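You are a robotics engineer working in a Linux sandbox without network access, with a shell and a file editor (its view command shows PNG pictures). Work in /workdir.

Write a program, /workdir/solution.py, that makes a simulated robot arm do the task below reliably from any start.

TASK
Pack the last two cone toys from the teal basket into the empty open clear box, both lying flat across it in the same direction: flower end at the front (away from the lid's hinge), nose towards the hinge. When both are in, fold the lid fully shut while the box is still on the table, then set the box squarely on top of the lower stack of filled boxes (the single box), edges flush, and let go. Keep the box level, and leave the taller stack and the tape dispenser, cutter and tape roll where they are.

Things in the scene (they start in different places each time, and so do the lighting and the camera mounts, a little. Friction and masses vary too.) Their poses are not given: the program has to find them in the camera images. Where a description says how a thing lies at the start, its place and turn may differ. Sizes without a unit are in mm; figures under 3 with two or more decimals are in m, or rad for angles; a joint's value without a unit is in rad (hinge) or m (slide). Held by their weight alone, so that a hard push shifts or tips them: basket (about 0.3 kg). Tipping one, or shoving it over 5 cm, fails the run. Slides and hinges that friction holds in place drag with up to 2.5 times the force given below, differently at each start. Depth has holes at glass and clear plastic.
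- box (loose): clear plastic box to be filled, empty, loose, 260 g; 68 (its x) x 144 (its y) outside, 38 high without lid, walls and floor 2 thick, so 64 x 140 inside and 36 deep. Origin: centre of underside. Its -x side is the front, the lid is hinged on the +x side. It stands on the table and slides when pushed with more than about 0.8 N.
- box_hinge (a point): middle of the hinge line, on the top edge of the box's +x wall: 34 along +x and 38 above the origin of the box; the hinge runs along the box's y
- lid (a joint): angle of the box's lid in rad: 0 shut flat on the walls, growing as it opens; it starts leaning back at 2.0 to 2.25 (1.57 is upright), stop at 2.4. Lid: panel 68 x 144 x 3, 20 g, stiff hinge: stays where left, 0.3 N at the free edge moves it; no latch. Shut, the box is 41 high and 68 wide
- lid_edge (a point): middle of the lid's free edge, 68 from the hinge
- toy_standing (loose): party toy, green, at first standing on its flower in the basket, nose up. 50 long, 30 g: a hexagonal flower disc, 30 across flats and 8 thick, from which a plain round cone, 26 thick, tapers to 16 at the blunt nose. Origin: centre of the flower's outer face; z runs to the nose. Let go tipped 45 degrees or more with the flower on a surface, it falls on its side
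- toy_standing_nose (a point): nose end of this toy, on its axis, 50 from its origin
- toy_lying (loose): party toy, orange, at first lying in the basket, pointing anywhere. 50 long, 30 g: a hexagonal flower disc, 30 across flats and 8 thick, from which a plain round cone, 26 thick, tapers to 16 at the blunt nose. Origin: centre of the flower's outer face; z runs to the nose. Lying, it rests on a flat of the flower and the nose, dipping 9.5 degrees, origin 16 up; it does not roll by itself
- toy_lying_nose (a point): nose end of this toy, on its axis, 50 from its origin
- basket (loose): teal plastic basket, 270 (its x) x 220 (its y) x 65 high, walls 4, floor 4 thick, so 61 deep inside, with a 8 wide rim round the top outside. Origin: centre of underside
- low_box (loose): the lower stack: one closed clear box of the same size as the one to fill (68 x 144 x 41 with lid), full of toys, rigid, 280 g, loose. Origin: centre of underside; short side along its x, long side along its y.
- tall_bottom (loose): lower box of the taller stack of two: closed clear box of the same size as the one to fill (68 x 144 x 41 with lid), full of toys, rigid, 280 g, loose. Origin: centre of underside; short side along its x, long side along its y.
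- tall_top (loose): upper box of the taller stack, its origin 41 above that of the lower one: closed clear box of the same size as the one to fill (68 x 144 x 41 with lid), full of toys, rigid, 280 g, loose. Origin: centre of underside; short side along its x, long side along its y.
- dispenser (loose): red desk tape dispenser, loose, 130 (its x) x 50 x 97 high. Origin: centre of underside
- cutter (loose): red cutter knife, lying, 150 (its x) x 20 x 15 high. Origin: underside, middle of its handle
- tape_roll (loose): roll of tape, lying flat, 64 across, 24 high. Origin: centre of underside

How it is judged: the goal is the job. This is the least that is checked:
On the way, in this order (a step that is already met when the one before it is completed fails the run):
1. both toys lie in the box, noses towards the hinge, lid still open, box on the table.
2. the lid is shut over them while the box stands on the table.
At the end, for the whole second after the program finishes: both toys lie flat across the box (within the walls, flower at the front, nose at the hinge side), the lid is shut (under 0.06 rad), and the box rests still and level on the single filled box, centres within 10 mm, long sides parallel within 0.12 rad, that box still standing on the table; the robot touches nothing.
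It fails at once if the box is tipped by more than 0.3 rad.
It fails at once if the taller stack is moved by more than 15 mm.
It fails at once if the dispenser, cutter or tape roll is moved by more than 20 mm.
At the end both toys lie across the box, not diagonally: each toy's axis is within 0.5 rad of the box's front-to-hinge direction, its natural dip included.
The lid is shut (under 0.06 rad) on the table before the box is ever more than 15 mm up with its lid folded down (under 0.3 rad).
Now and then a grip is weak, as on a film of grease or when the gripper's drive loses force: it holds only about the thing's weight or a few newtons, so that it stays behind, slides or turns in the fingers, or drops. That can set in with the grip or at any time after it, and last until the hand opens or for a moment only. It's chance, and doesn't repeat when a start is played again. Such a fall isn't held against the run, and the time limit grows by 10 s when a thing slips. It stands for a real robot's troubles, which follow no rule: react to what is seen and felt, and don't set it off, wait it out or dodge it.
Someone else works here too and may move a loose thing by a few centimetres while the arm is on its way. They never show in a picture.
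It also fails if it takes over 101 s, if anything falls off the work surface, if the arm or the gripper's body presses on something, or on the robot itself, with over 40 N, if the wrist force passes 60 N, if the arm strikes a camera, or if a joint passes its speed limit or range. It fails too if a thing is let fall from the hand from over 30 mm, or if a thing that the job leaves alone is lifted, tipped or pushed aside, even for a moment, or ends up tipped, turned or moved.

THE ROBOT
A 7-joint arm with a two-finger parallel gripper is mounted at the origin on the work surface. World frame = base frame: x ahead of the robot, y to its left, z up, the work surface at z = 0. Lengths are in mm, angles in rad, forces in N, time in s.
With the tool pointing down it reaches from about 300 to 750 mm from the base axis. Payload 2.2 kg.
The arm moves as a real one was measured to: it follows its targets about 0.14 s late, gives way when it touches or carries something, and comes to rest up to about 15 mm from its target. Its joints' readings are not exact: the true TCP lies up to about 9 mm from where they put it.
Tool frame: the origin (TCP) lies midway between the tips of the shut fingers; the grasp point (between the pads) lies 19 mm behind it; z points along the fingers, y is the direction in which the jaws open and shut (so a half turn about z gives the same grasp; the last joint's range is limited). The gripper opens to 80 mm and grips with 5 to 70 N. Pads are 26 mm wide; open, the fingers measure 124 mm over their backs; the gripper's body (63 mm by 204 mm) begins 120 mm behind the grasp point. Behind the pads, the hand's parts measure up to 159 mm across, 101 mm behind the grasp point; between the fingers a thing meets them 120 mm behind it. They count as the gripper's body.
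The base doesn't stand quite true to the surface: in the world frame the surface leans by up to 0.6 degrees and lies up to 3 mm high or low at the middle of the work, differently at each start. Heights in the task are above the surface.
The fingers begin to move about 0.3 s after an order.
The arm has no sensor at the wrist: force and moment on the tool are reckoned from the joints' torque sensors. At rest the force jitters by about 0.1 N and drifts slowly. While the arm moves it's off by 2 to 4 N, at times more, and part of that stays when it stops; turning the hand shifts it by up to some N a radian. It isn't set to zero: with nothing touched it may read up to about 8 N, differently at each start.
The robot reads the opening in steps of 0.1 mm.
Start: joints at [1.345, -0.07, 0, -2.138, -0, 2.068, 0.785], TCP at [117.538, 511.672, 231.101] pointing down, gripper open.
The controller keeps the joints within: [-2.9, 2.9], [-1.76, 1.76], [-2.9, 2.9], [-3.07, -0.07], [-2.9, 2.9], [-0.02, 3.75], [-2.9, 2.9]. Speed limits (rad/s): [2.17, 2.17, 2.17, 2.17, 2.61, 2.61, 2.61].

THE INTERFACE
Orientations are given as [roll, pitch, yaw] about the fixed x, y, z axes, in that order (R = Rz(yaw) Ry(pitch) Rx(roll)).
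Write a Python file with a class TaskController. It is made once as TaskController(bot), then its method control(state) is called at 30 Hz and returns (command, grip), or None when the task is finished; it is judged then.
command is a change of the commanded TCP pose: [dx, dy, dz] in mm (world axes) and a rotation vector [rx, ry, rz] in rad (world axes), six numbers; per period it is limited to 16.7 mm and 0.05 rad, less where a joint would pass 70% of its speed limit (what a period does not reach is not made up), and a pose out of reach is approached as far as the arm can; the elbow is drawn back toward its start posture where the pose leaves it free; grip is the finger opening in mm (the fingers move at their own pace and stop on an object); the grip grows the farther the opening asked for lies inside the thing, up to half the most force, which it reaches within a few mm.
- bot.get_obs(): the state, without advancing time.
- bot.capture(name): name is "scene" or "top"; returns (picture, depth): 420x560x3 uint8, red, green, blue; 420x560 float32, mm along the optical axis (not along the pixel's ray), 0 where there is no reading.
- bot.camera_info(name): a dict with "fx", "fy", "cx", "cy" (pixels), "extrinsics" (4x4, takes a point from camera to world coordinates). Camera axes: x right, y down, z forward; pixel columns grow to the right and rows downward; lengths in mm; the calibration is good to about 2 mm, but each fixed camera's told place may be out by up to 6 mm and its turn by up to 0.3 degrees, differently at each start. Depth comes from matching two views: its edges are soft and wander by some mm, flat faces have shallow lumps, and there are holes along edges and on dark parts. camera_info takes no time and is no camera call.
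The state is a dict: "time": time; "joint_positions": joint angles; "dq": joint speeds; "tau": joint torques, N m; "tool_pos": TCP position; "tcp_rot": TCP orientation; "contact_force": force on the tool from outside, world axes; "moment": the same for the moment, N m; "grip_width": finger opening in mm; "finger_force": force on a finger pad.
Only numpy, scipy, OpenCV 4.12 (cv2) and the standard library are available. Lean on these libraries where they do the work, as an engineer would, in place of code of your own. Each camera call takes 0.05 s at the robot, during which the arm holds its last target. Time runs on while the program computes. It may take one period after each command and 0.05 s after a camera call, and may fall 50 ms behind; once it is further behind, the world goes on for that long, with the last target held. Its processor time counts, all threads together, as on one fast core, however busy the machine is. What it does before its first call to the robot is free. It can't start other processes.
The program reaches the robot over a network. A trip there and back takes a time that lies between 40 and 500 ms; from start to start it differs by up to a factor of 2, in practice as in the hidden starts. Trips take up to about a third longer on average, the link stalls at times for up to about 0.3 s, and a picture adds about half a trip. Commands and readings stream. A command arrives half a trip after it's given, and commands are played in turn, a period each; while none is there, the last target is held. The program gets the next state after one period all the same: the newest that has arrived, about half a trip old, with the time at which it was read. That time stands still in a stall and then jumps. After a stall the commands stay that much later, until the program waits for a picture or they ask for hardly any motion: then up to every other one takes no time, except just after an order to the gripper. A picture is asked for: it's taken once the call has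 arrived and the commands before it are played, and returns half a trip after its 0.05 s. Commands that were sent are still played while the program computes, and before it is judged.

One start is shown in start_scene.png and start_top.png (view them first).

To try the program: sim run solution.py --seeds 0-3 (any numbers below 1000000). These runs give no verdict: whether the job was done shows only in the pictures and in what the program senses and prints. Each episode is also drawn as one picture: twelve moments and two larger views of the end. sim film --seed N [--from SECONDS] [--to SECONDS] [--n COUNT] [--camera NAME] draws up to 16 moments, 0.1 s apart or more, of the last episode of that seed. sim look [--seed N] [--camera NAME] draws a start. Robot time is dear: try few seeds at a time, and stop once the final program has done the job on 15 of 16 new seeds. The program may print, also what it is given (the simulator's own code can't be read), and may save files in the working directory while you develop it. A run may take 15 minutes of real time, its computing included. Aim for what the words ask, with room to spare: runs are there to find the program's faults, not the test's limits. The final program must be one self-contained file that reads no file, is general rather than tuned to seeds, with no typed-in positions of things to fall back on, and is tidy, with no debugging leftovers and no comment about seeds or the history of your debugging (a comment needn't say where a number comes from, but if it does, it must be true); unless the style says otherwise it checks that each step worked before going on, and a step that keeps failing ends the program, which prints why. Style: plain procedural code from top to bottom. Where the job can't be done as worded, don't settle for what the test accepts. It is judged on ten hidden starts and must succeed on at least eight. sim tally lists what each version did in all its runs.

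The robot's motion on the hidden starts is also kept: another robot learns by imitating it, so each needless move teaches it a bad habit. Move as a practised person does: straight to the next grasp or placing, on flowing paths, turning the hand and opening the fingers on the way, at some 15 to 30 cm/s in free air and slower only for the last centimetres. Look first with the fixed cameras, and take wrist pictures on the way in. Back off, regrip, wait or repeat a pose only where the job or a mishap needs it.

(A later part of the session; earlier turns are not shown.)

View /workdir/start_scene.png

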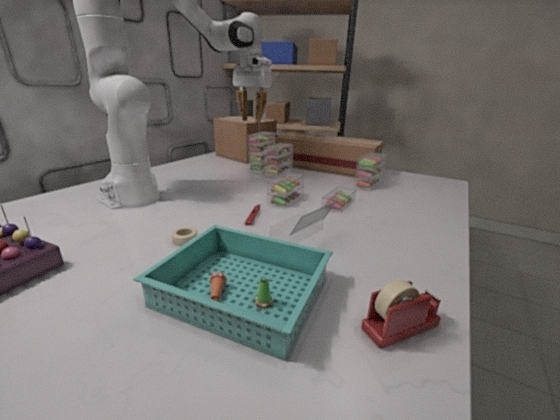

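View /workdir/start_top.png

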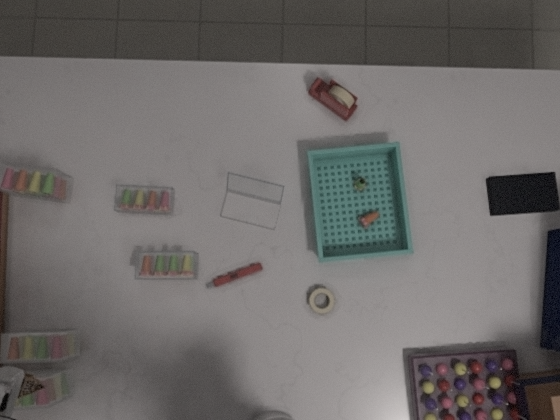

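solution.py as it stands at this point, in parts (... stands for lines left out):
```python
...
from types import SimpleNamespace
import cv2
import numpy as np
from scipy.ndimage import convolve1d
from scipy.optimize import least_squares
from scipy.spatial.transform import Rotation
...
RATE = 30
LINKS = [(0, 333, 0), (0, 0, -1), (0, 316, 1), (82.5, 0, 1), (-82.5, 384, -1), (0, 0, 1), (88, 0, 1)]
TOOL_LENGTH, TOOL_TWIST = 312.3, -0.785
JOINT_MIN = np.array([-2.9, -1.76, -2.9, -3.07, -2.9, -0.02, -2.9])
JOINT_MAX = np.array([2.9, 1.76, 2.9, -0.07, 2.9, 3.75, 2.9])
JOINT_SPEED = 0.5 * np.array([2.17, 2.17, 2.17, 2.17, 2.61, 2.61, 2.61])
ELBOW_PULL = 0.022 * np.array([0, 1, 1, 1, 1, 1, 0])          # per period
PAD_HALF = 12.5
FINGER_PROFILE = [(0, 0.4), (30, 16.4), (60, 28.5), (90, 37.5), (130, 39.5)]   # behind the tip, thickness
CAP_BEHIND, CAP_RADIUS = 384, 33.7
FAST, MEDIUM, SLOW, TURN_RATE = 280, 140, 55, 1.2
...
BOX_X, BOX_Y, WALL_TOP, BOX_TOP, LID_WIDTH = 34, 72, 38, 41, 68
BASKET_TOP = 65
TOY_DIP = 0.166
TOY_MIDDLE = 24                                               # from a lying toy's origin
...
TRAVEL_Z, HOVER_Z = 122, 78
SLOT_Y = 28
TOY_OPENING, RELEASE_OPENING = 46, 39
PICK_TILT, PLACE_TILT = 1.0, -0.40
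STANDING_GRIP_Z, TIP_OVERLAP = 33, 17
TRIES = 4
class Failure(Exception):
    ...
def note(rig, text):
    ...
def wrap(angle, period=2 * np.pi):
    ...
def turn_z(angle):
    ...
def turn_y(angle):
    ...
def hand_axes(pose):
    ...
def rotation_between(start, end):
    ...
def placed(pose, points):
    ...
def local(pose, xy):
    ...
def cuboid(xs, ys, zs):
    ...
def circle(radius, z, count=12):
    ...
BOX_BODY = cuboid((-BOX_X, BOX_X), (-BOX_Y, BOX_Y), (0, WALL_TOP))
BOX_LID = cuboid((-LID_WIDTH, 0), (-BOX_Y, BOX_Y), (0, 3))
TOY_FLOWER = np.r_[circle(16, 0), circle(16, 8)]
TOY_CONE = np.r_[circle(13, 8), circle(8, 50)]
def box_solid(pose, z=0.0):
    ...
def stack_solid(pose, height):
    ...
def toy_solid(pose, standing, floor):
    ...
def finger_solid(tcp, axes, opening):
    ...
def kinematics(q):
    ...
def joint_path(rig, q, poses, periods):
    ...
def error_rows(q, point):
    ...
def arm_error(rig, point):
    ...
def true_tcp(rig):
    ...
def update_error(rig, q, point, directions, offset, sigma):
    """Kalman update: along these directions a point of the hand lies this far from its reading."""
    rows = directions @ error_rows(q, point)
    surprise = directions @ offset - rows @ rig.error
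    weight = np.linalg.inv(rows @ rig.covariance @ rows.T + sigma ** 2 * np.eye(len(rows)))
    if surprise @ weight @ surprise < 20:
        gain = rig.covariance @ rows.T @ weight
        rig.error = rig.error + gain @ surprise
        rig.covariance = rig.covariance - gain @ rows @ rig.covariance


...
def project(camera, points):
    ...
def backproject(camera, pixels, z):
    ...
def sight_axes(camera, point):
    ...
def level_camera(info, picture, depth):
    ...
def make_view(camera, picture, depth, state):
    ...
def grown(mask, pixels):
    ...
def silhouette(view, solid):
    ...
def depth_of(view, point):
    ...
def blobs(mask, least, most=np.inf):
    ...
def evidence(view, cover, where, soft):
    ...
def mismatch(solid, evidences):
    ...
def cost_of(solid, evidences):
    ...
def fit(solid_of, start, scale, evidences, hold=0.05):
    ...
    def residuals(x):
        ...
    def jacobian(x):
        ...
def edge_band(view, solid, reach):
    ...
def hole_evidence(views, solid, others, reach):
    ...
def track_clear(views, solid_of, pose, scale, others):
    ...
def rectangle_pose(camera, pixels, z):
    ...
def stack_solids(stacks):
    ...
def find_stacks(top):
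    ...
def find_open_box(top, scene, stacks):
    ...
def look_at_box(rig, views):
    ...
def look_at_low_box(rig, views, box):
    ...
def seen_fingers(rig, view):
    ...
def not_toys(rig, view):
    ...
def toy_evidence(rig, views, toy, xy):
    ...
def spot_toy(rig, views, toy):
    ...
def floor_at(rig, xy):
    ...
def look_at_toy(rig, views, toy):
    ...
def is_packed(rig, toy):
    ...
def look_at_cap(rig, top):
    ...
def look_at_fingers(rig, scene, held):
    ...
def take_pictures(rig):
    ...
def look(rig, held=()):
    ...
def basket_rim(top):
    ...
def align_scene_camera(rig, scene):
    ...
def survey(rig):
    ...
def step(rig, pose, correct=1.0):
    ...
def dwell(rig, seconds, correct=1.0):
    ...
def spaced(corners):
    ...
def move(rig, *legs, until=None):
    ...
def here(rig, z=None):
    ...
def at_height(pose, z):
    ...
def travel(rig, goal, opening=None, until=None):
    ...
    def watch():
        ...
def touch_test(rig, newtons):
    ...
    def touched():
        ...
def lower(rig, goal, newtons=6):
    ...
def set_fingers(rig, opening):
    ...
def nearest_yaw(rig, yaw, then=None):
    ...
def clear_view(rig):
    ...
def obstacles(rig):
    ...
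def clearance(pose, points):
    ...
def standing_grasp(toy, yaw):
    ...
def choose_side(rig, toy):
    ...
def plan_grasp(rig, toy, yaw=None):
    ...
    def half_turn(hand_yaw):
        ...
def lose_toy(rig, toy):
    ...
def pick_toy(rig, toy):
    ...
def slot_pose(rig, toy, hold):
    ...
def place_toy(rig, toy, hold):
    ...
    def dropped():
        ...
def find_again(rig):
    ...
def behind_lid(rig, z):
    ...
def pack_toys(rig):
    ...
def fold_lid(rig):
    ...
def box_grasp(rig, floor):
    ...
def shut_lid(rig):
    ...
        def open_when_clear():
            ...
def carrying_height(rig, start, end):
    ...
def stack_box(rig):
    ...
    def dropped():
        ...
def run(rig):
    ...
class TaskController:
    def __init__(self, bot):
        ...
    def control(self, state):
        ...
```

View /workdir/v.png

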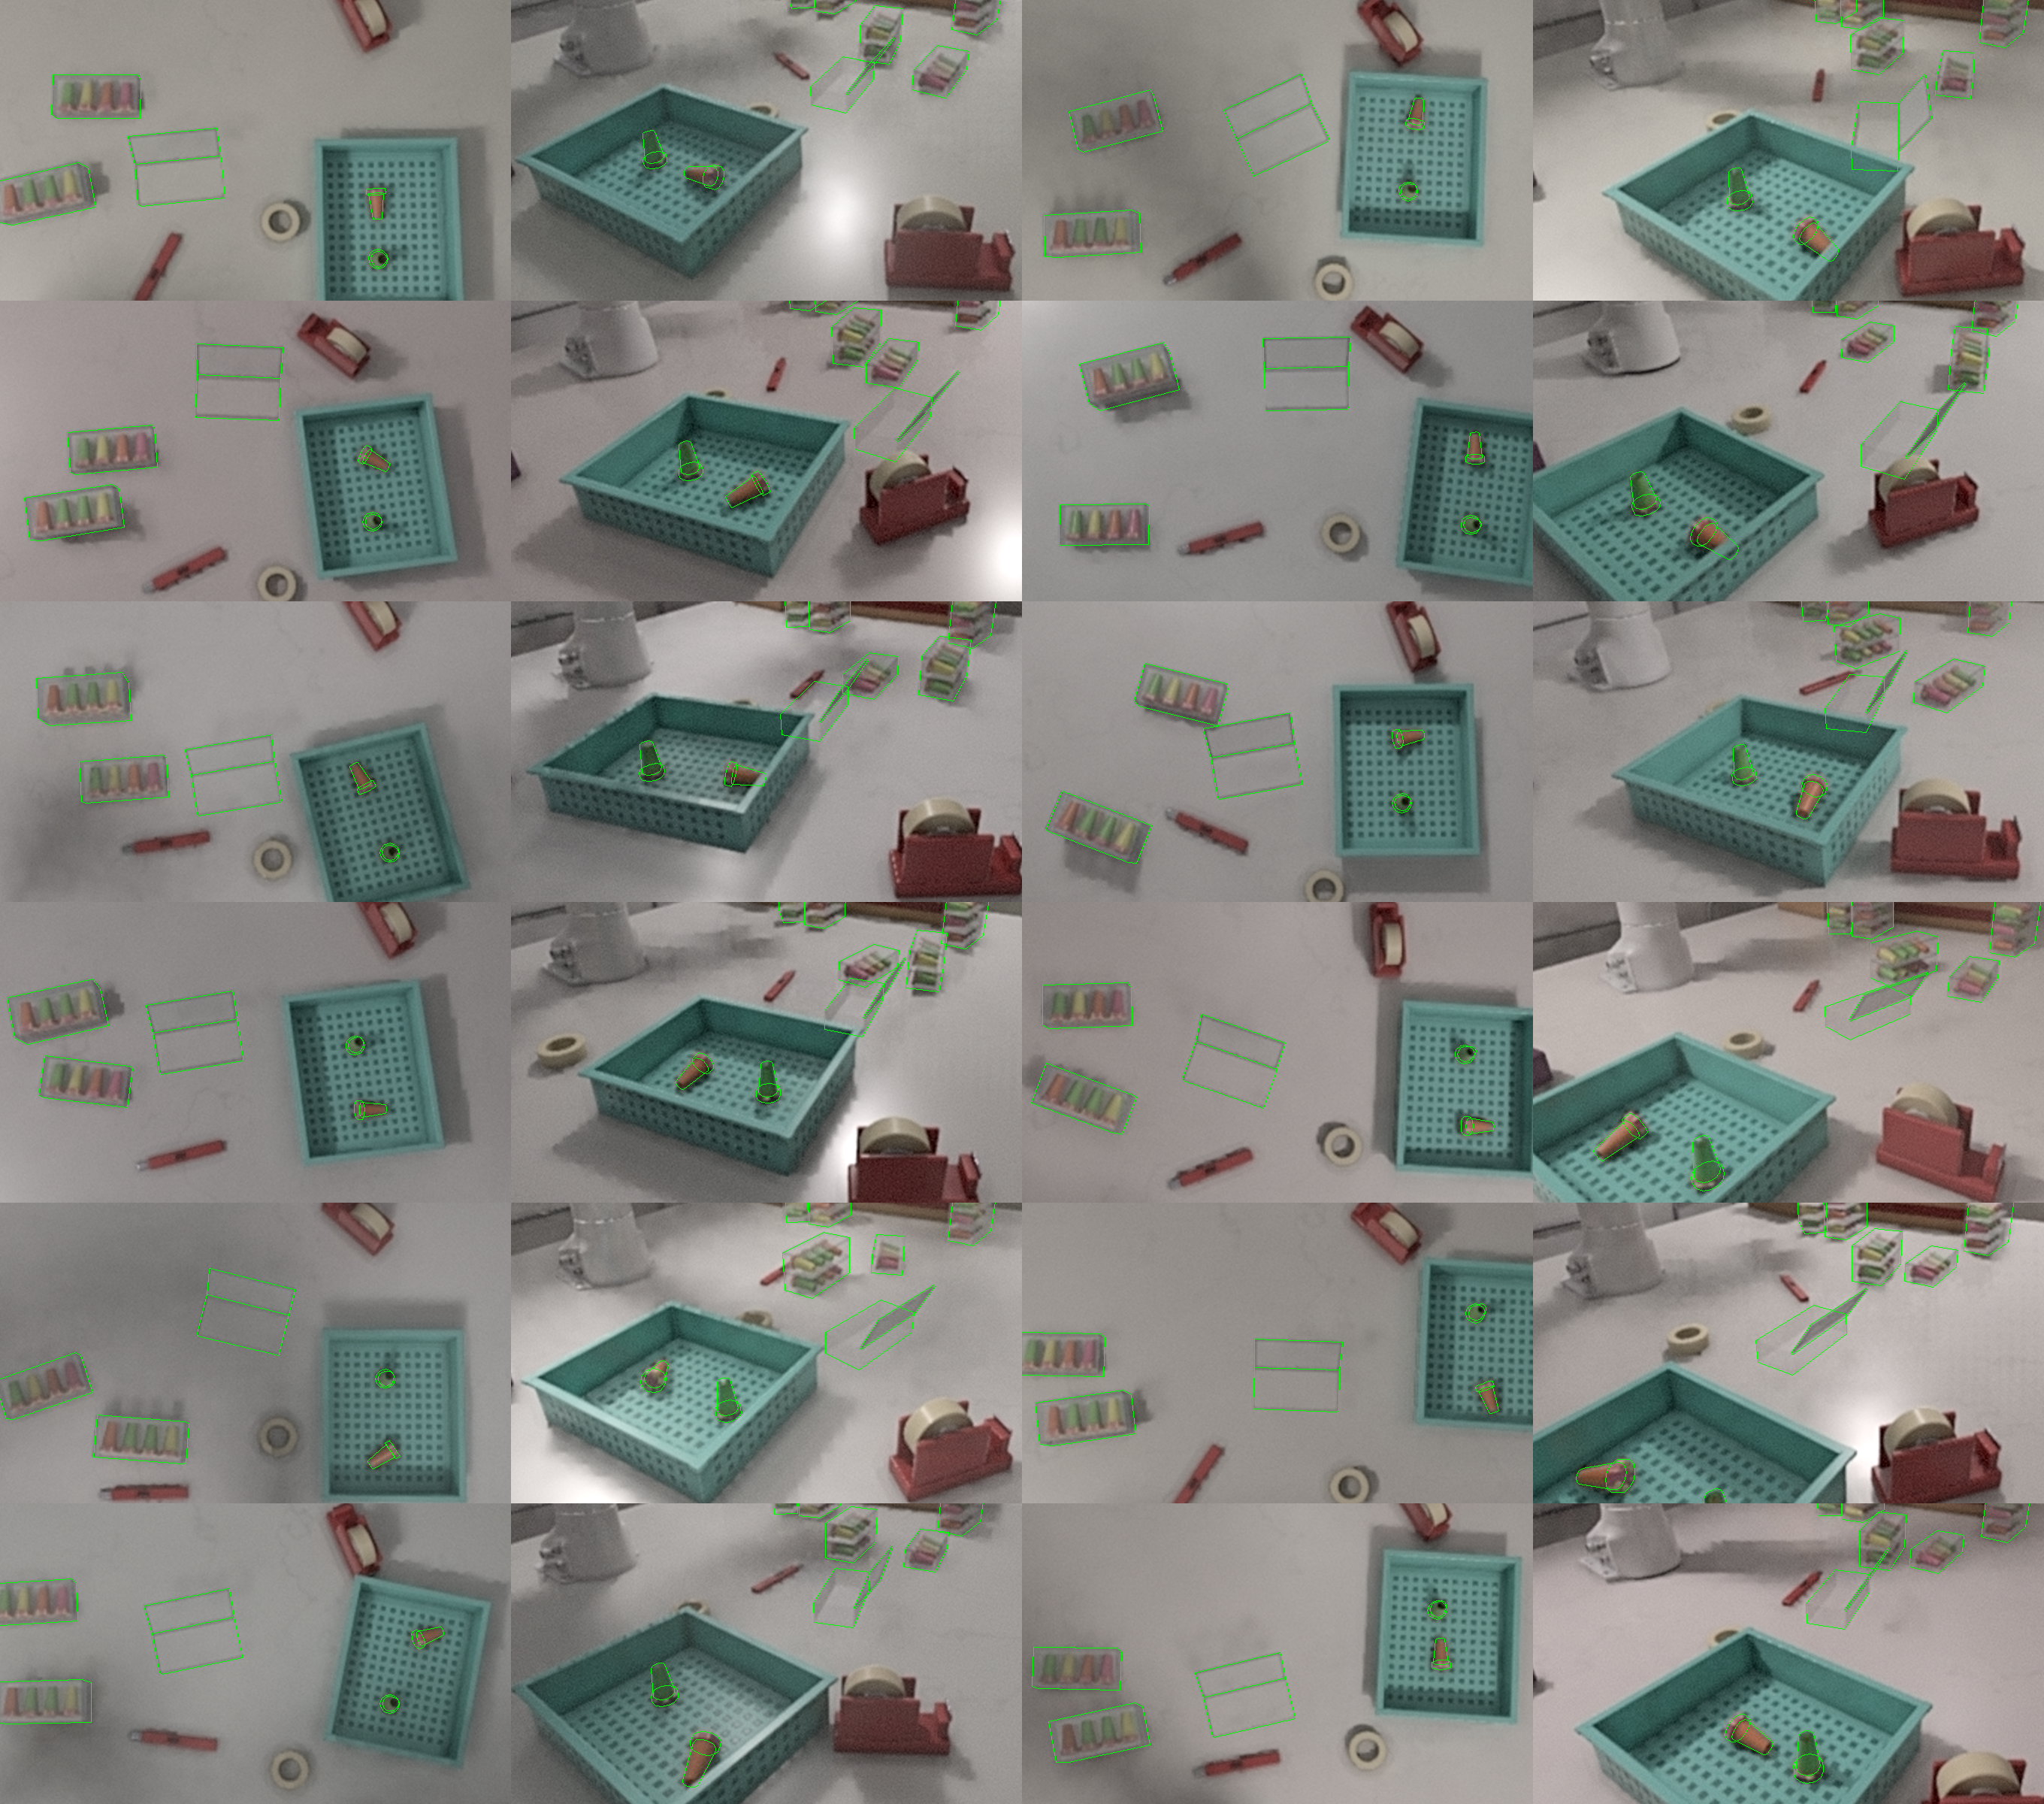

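```bash
cd /workdir; mkdir -p logs; cat > tail.py <<'E'

import pickle, os, copy, traceback
_TC=TaskController
_L=dict(log=[],looks=[],notes=[],upd=[])
_tp=take_pictures
def take_pictures(rig):
    s=_tp(rig)
    _L['looks'].append((s,copy.deepcopy({k:v for k,v in vars(rig).items() if k in('error','covariance','box','low','stacks','toys','pose')})))
    return s
_ue=update_error
def update_error(rig,q,point,directions,offset,sigma):
    e=error_rows(q,point)@rig.error
    _L['upd'].append((rig.state['time'],q,point,directions,offset,sigma))
    print('        obs',sigma,(directions@(offset-e)).round(1),end=' ')
    _ue(rig,q,point,directions,offset,sigma)
    print('-> err',arm_error(rig,rig.state['tool_pos']).round(1))
class TaskController(_TC):
    def __init__(s,bot):
        super().__init__(bot);s.job=s.all(s.job)
    def all(s,job):
        r=s.rig
        try:
            for c in job:
                _L['log'].append((r.state,r.pose.copy(),r.lag.copy(),r.grip,c,r.error.copy()));yield c
        except Exception: traceback.print_exc(file=__import__('sys').stdout)
        if r.state['grip_width']>75:
            yield from move(r,(here(r,150),200),(np.r_[300,0,160,r.pose[3],0],280))
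        take_pictures(r)
        _L['rig']={k:v for k,v in vars(r).items() if k not in('bot',)}
        _L['info']={n:r.bot.camera_info(n) for n in('top','scene')}
        name='%d_%d'%tuple(_L['info']['top']['extrinsics'][:2,3]*10)
        pickle.dump(_L,open('/workdir/logs/%s.pkl'%name,'wb'));print('LOG',name)
E
cat > go.sh <<'E'
cat solution.py tail.py > dev.py; sim run dev.py --seeds $1 | tee last.txt
python3 - <<'P'
import re,os
s=None
for l in open('last.txt'):
    m=re.match(r'seed (\d+):',l)
    if m:s=m[1]
    m=re.search(r'LOG (\S+)',l)
    if m: os.replace('logs/%s.pkl'%m[1],'logs/s%s.pkl'%s)
P
E
bash go.sh 0
```

```text
seed 0: ran (50.91 s, 1.08 s of it while the program computed)
  peaks (forces smoothed over 0.04 s; joint_speed as a share of its limit): {'wrist_N': 8.24, 'joint_speed': 0.57}
  printed:
            obs 0.8 [-6.3 -5.7] -> err [5.3 6.2 1.4]
            obs 1.2 [0.9 0.9] -> err [5.9 6.4 0.6]
      7.1 s  orange toy gripped, width 18.1
            obs 0.8 [2.5 0.5] -> err [ 4.3  5.5 -2.1]
            obs 1.2 [-2.8  1.8] -> err [ 2.2  5.  -3.7]
     12.6 s  orange toy set down, width 18.1, 22.8 up, met True
            obs 1.2 [2.8 0.9] -> err [ 5.7  7.7 -1.1]
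     18.9 s  green toy gripped, width 18.8
            obs 1.2 [-0.2  0.3] -> err [ 2.   6.3 -4.1]
     24.7 s  green toy set down, width 18.8, 6.0 up, met False
            obs 0.8 [2.5 0.2] -> err [ 2.1  5.3 -5.1]
            obs 1.2 [-0.7 -1.2] -> err [ 1.9  5.3 -4.6]
     27.7 s  the toys may not lie as they should
            obs 0.8 [ 0.2 -2.1] -> err [ 3.5  4.4 -4.1]
            obs 1.2 [-0.4 -1.6] -> err [ 3.3  4.4 -3.3]
            obs 0.8 [0.6 2.5] -> err [ 1.   5.6 -5.3]
            obs 1.2 [ 0.1 -1.6] -> err [ 1.1  5.6 -4.6]
     35.5 s  lid pressed at height 41.6, met True
            obs 0.8 [-0.1 -0.9] -> err [ 1.2  4.6 -4.1]
            obs 1.2 [ 0.2 -2.7] -> err [ 1.1  4.8 -3.1]
     38.1 s  lid at -0.011 seen True
     40.0 s  box gripped, width 66.3
            obs 0.8 [ 1.1 -0.4] -> err [ 1.   5.  -4.4]
            obs 1.2 [-0.7 -1.4] -> err [ 0.7  5.1 -3.9]
     43.4 s  held True [-0.77 -1.12 -0.01 -0.84] low True [-0.23  0.26  0.    0.  ]
     44.3 s  box set down 5.5 up, met False
            obs 0.8 [0.1 1. ] -> err [ 0.6  5.3 -4.1]
            obs 1.2 [-0.4 -1.7] -> err [ 0.4  5.2 -3.4]
     46.7 s  stacked [-3.8 -1.5] mm off centre, -0.006 rad askew True
     46.7 s  done
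    LOG 3698_-122
seed 0 drawn, picture: /workdir/pics/film_14_0.png
1 run
```

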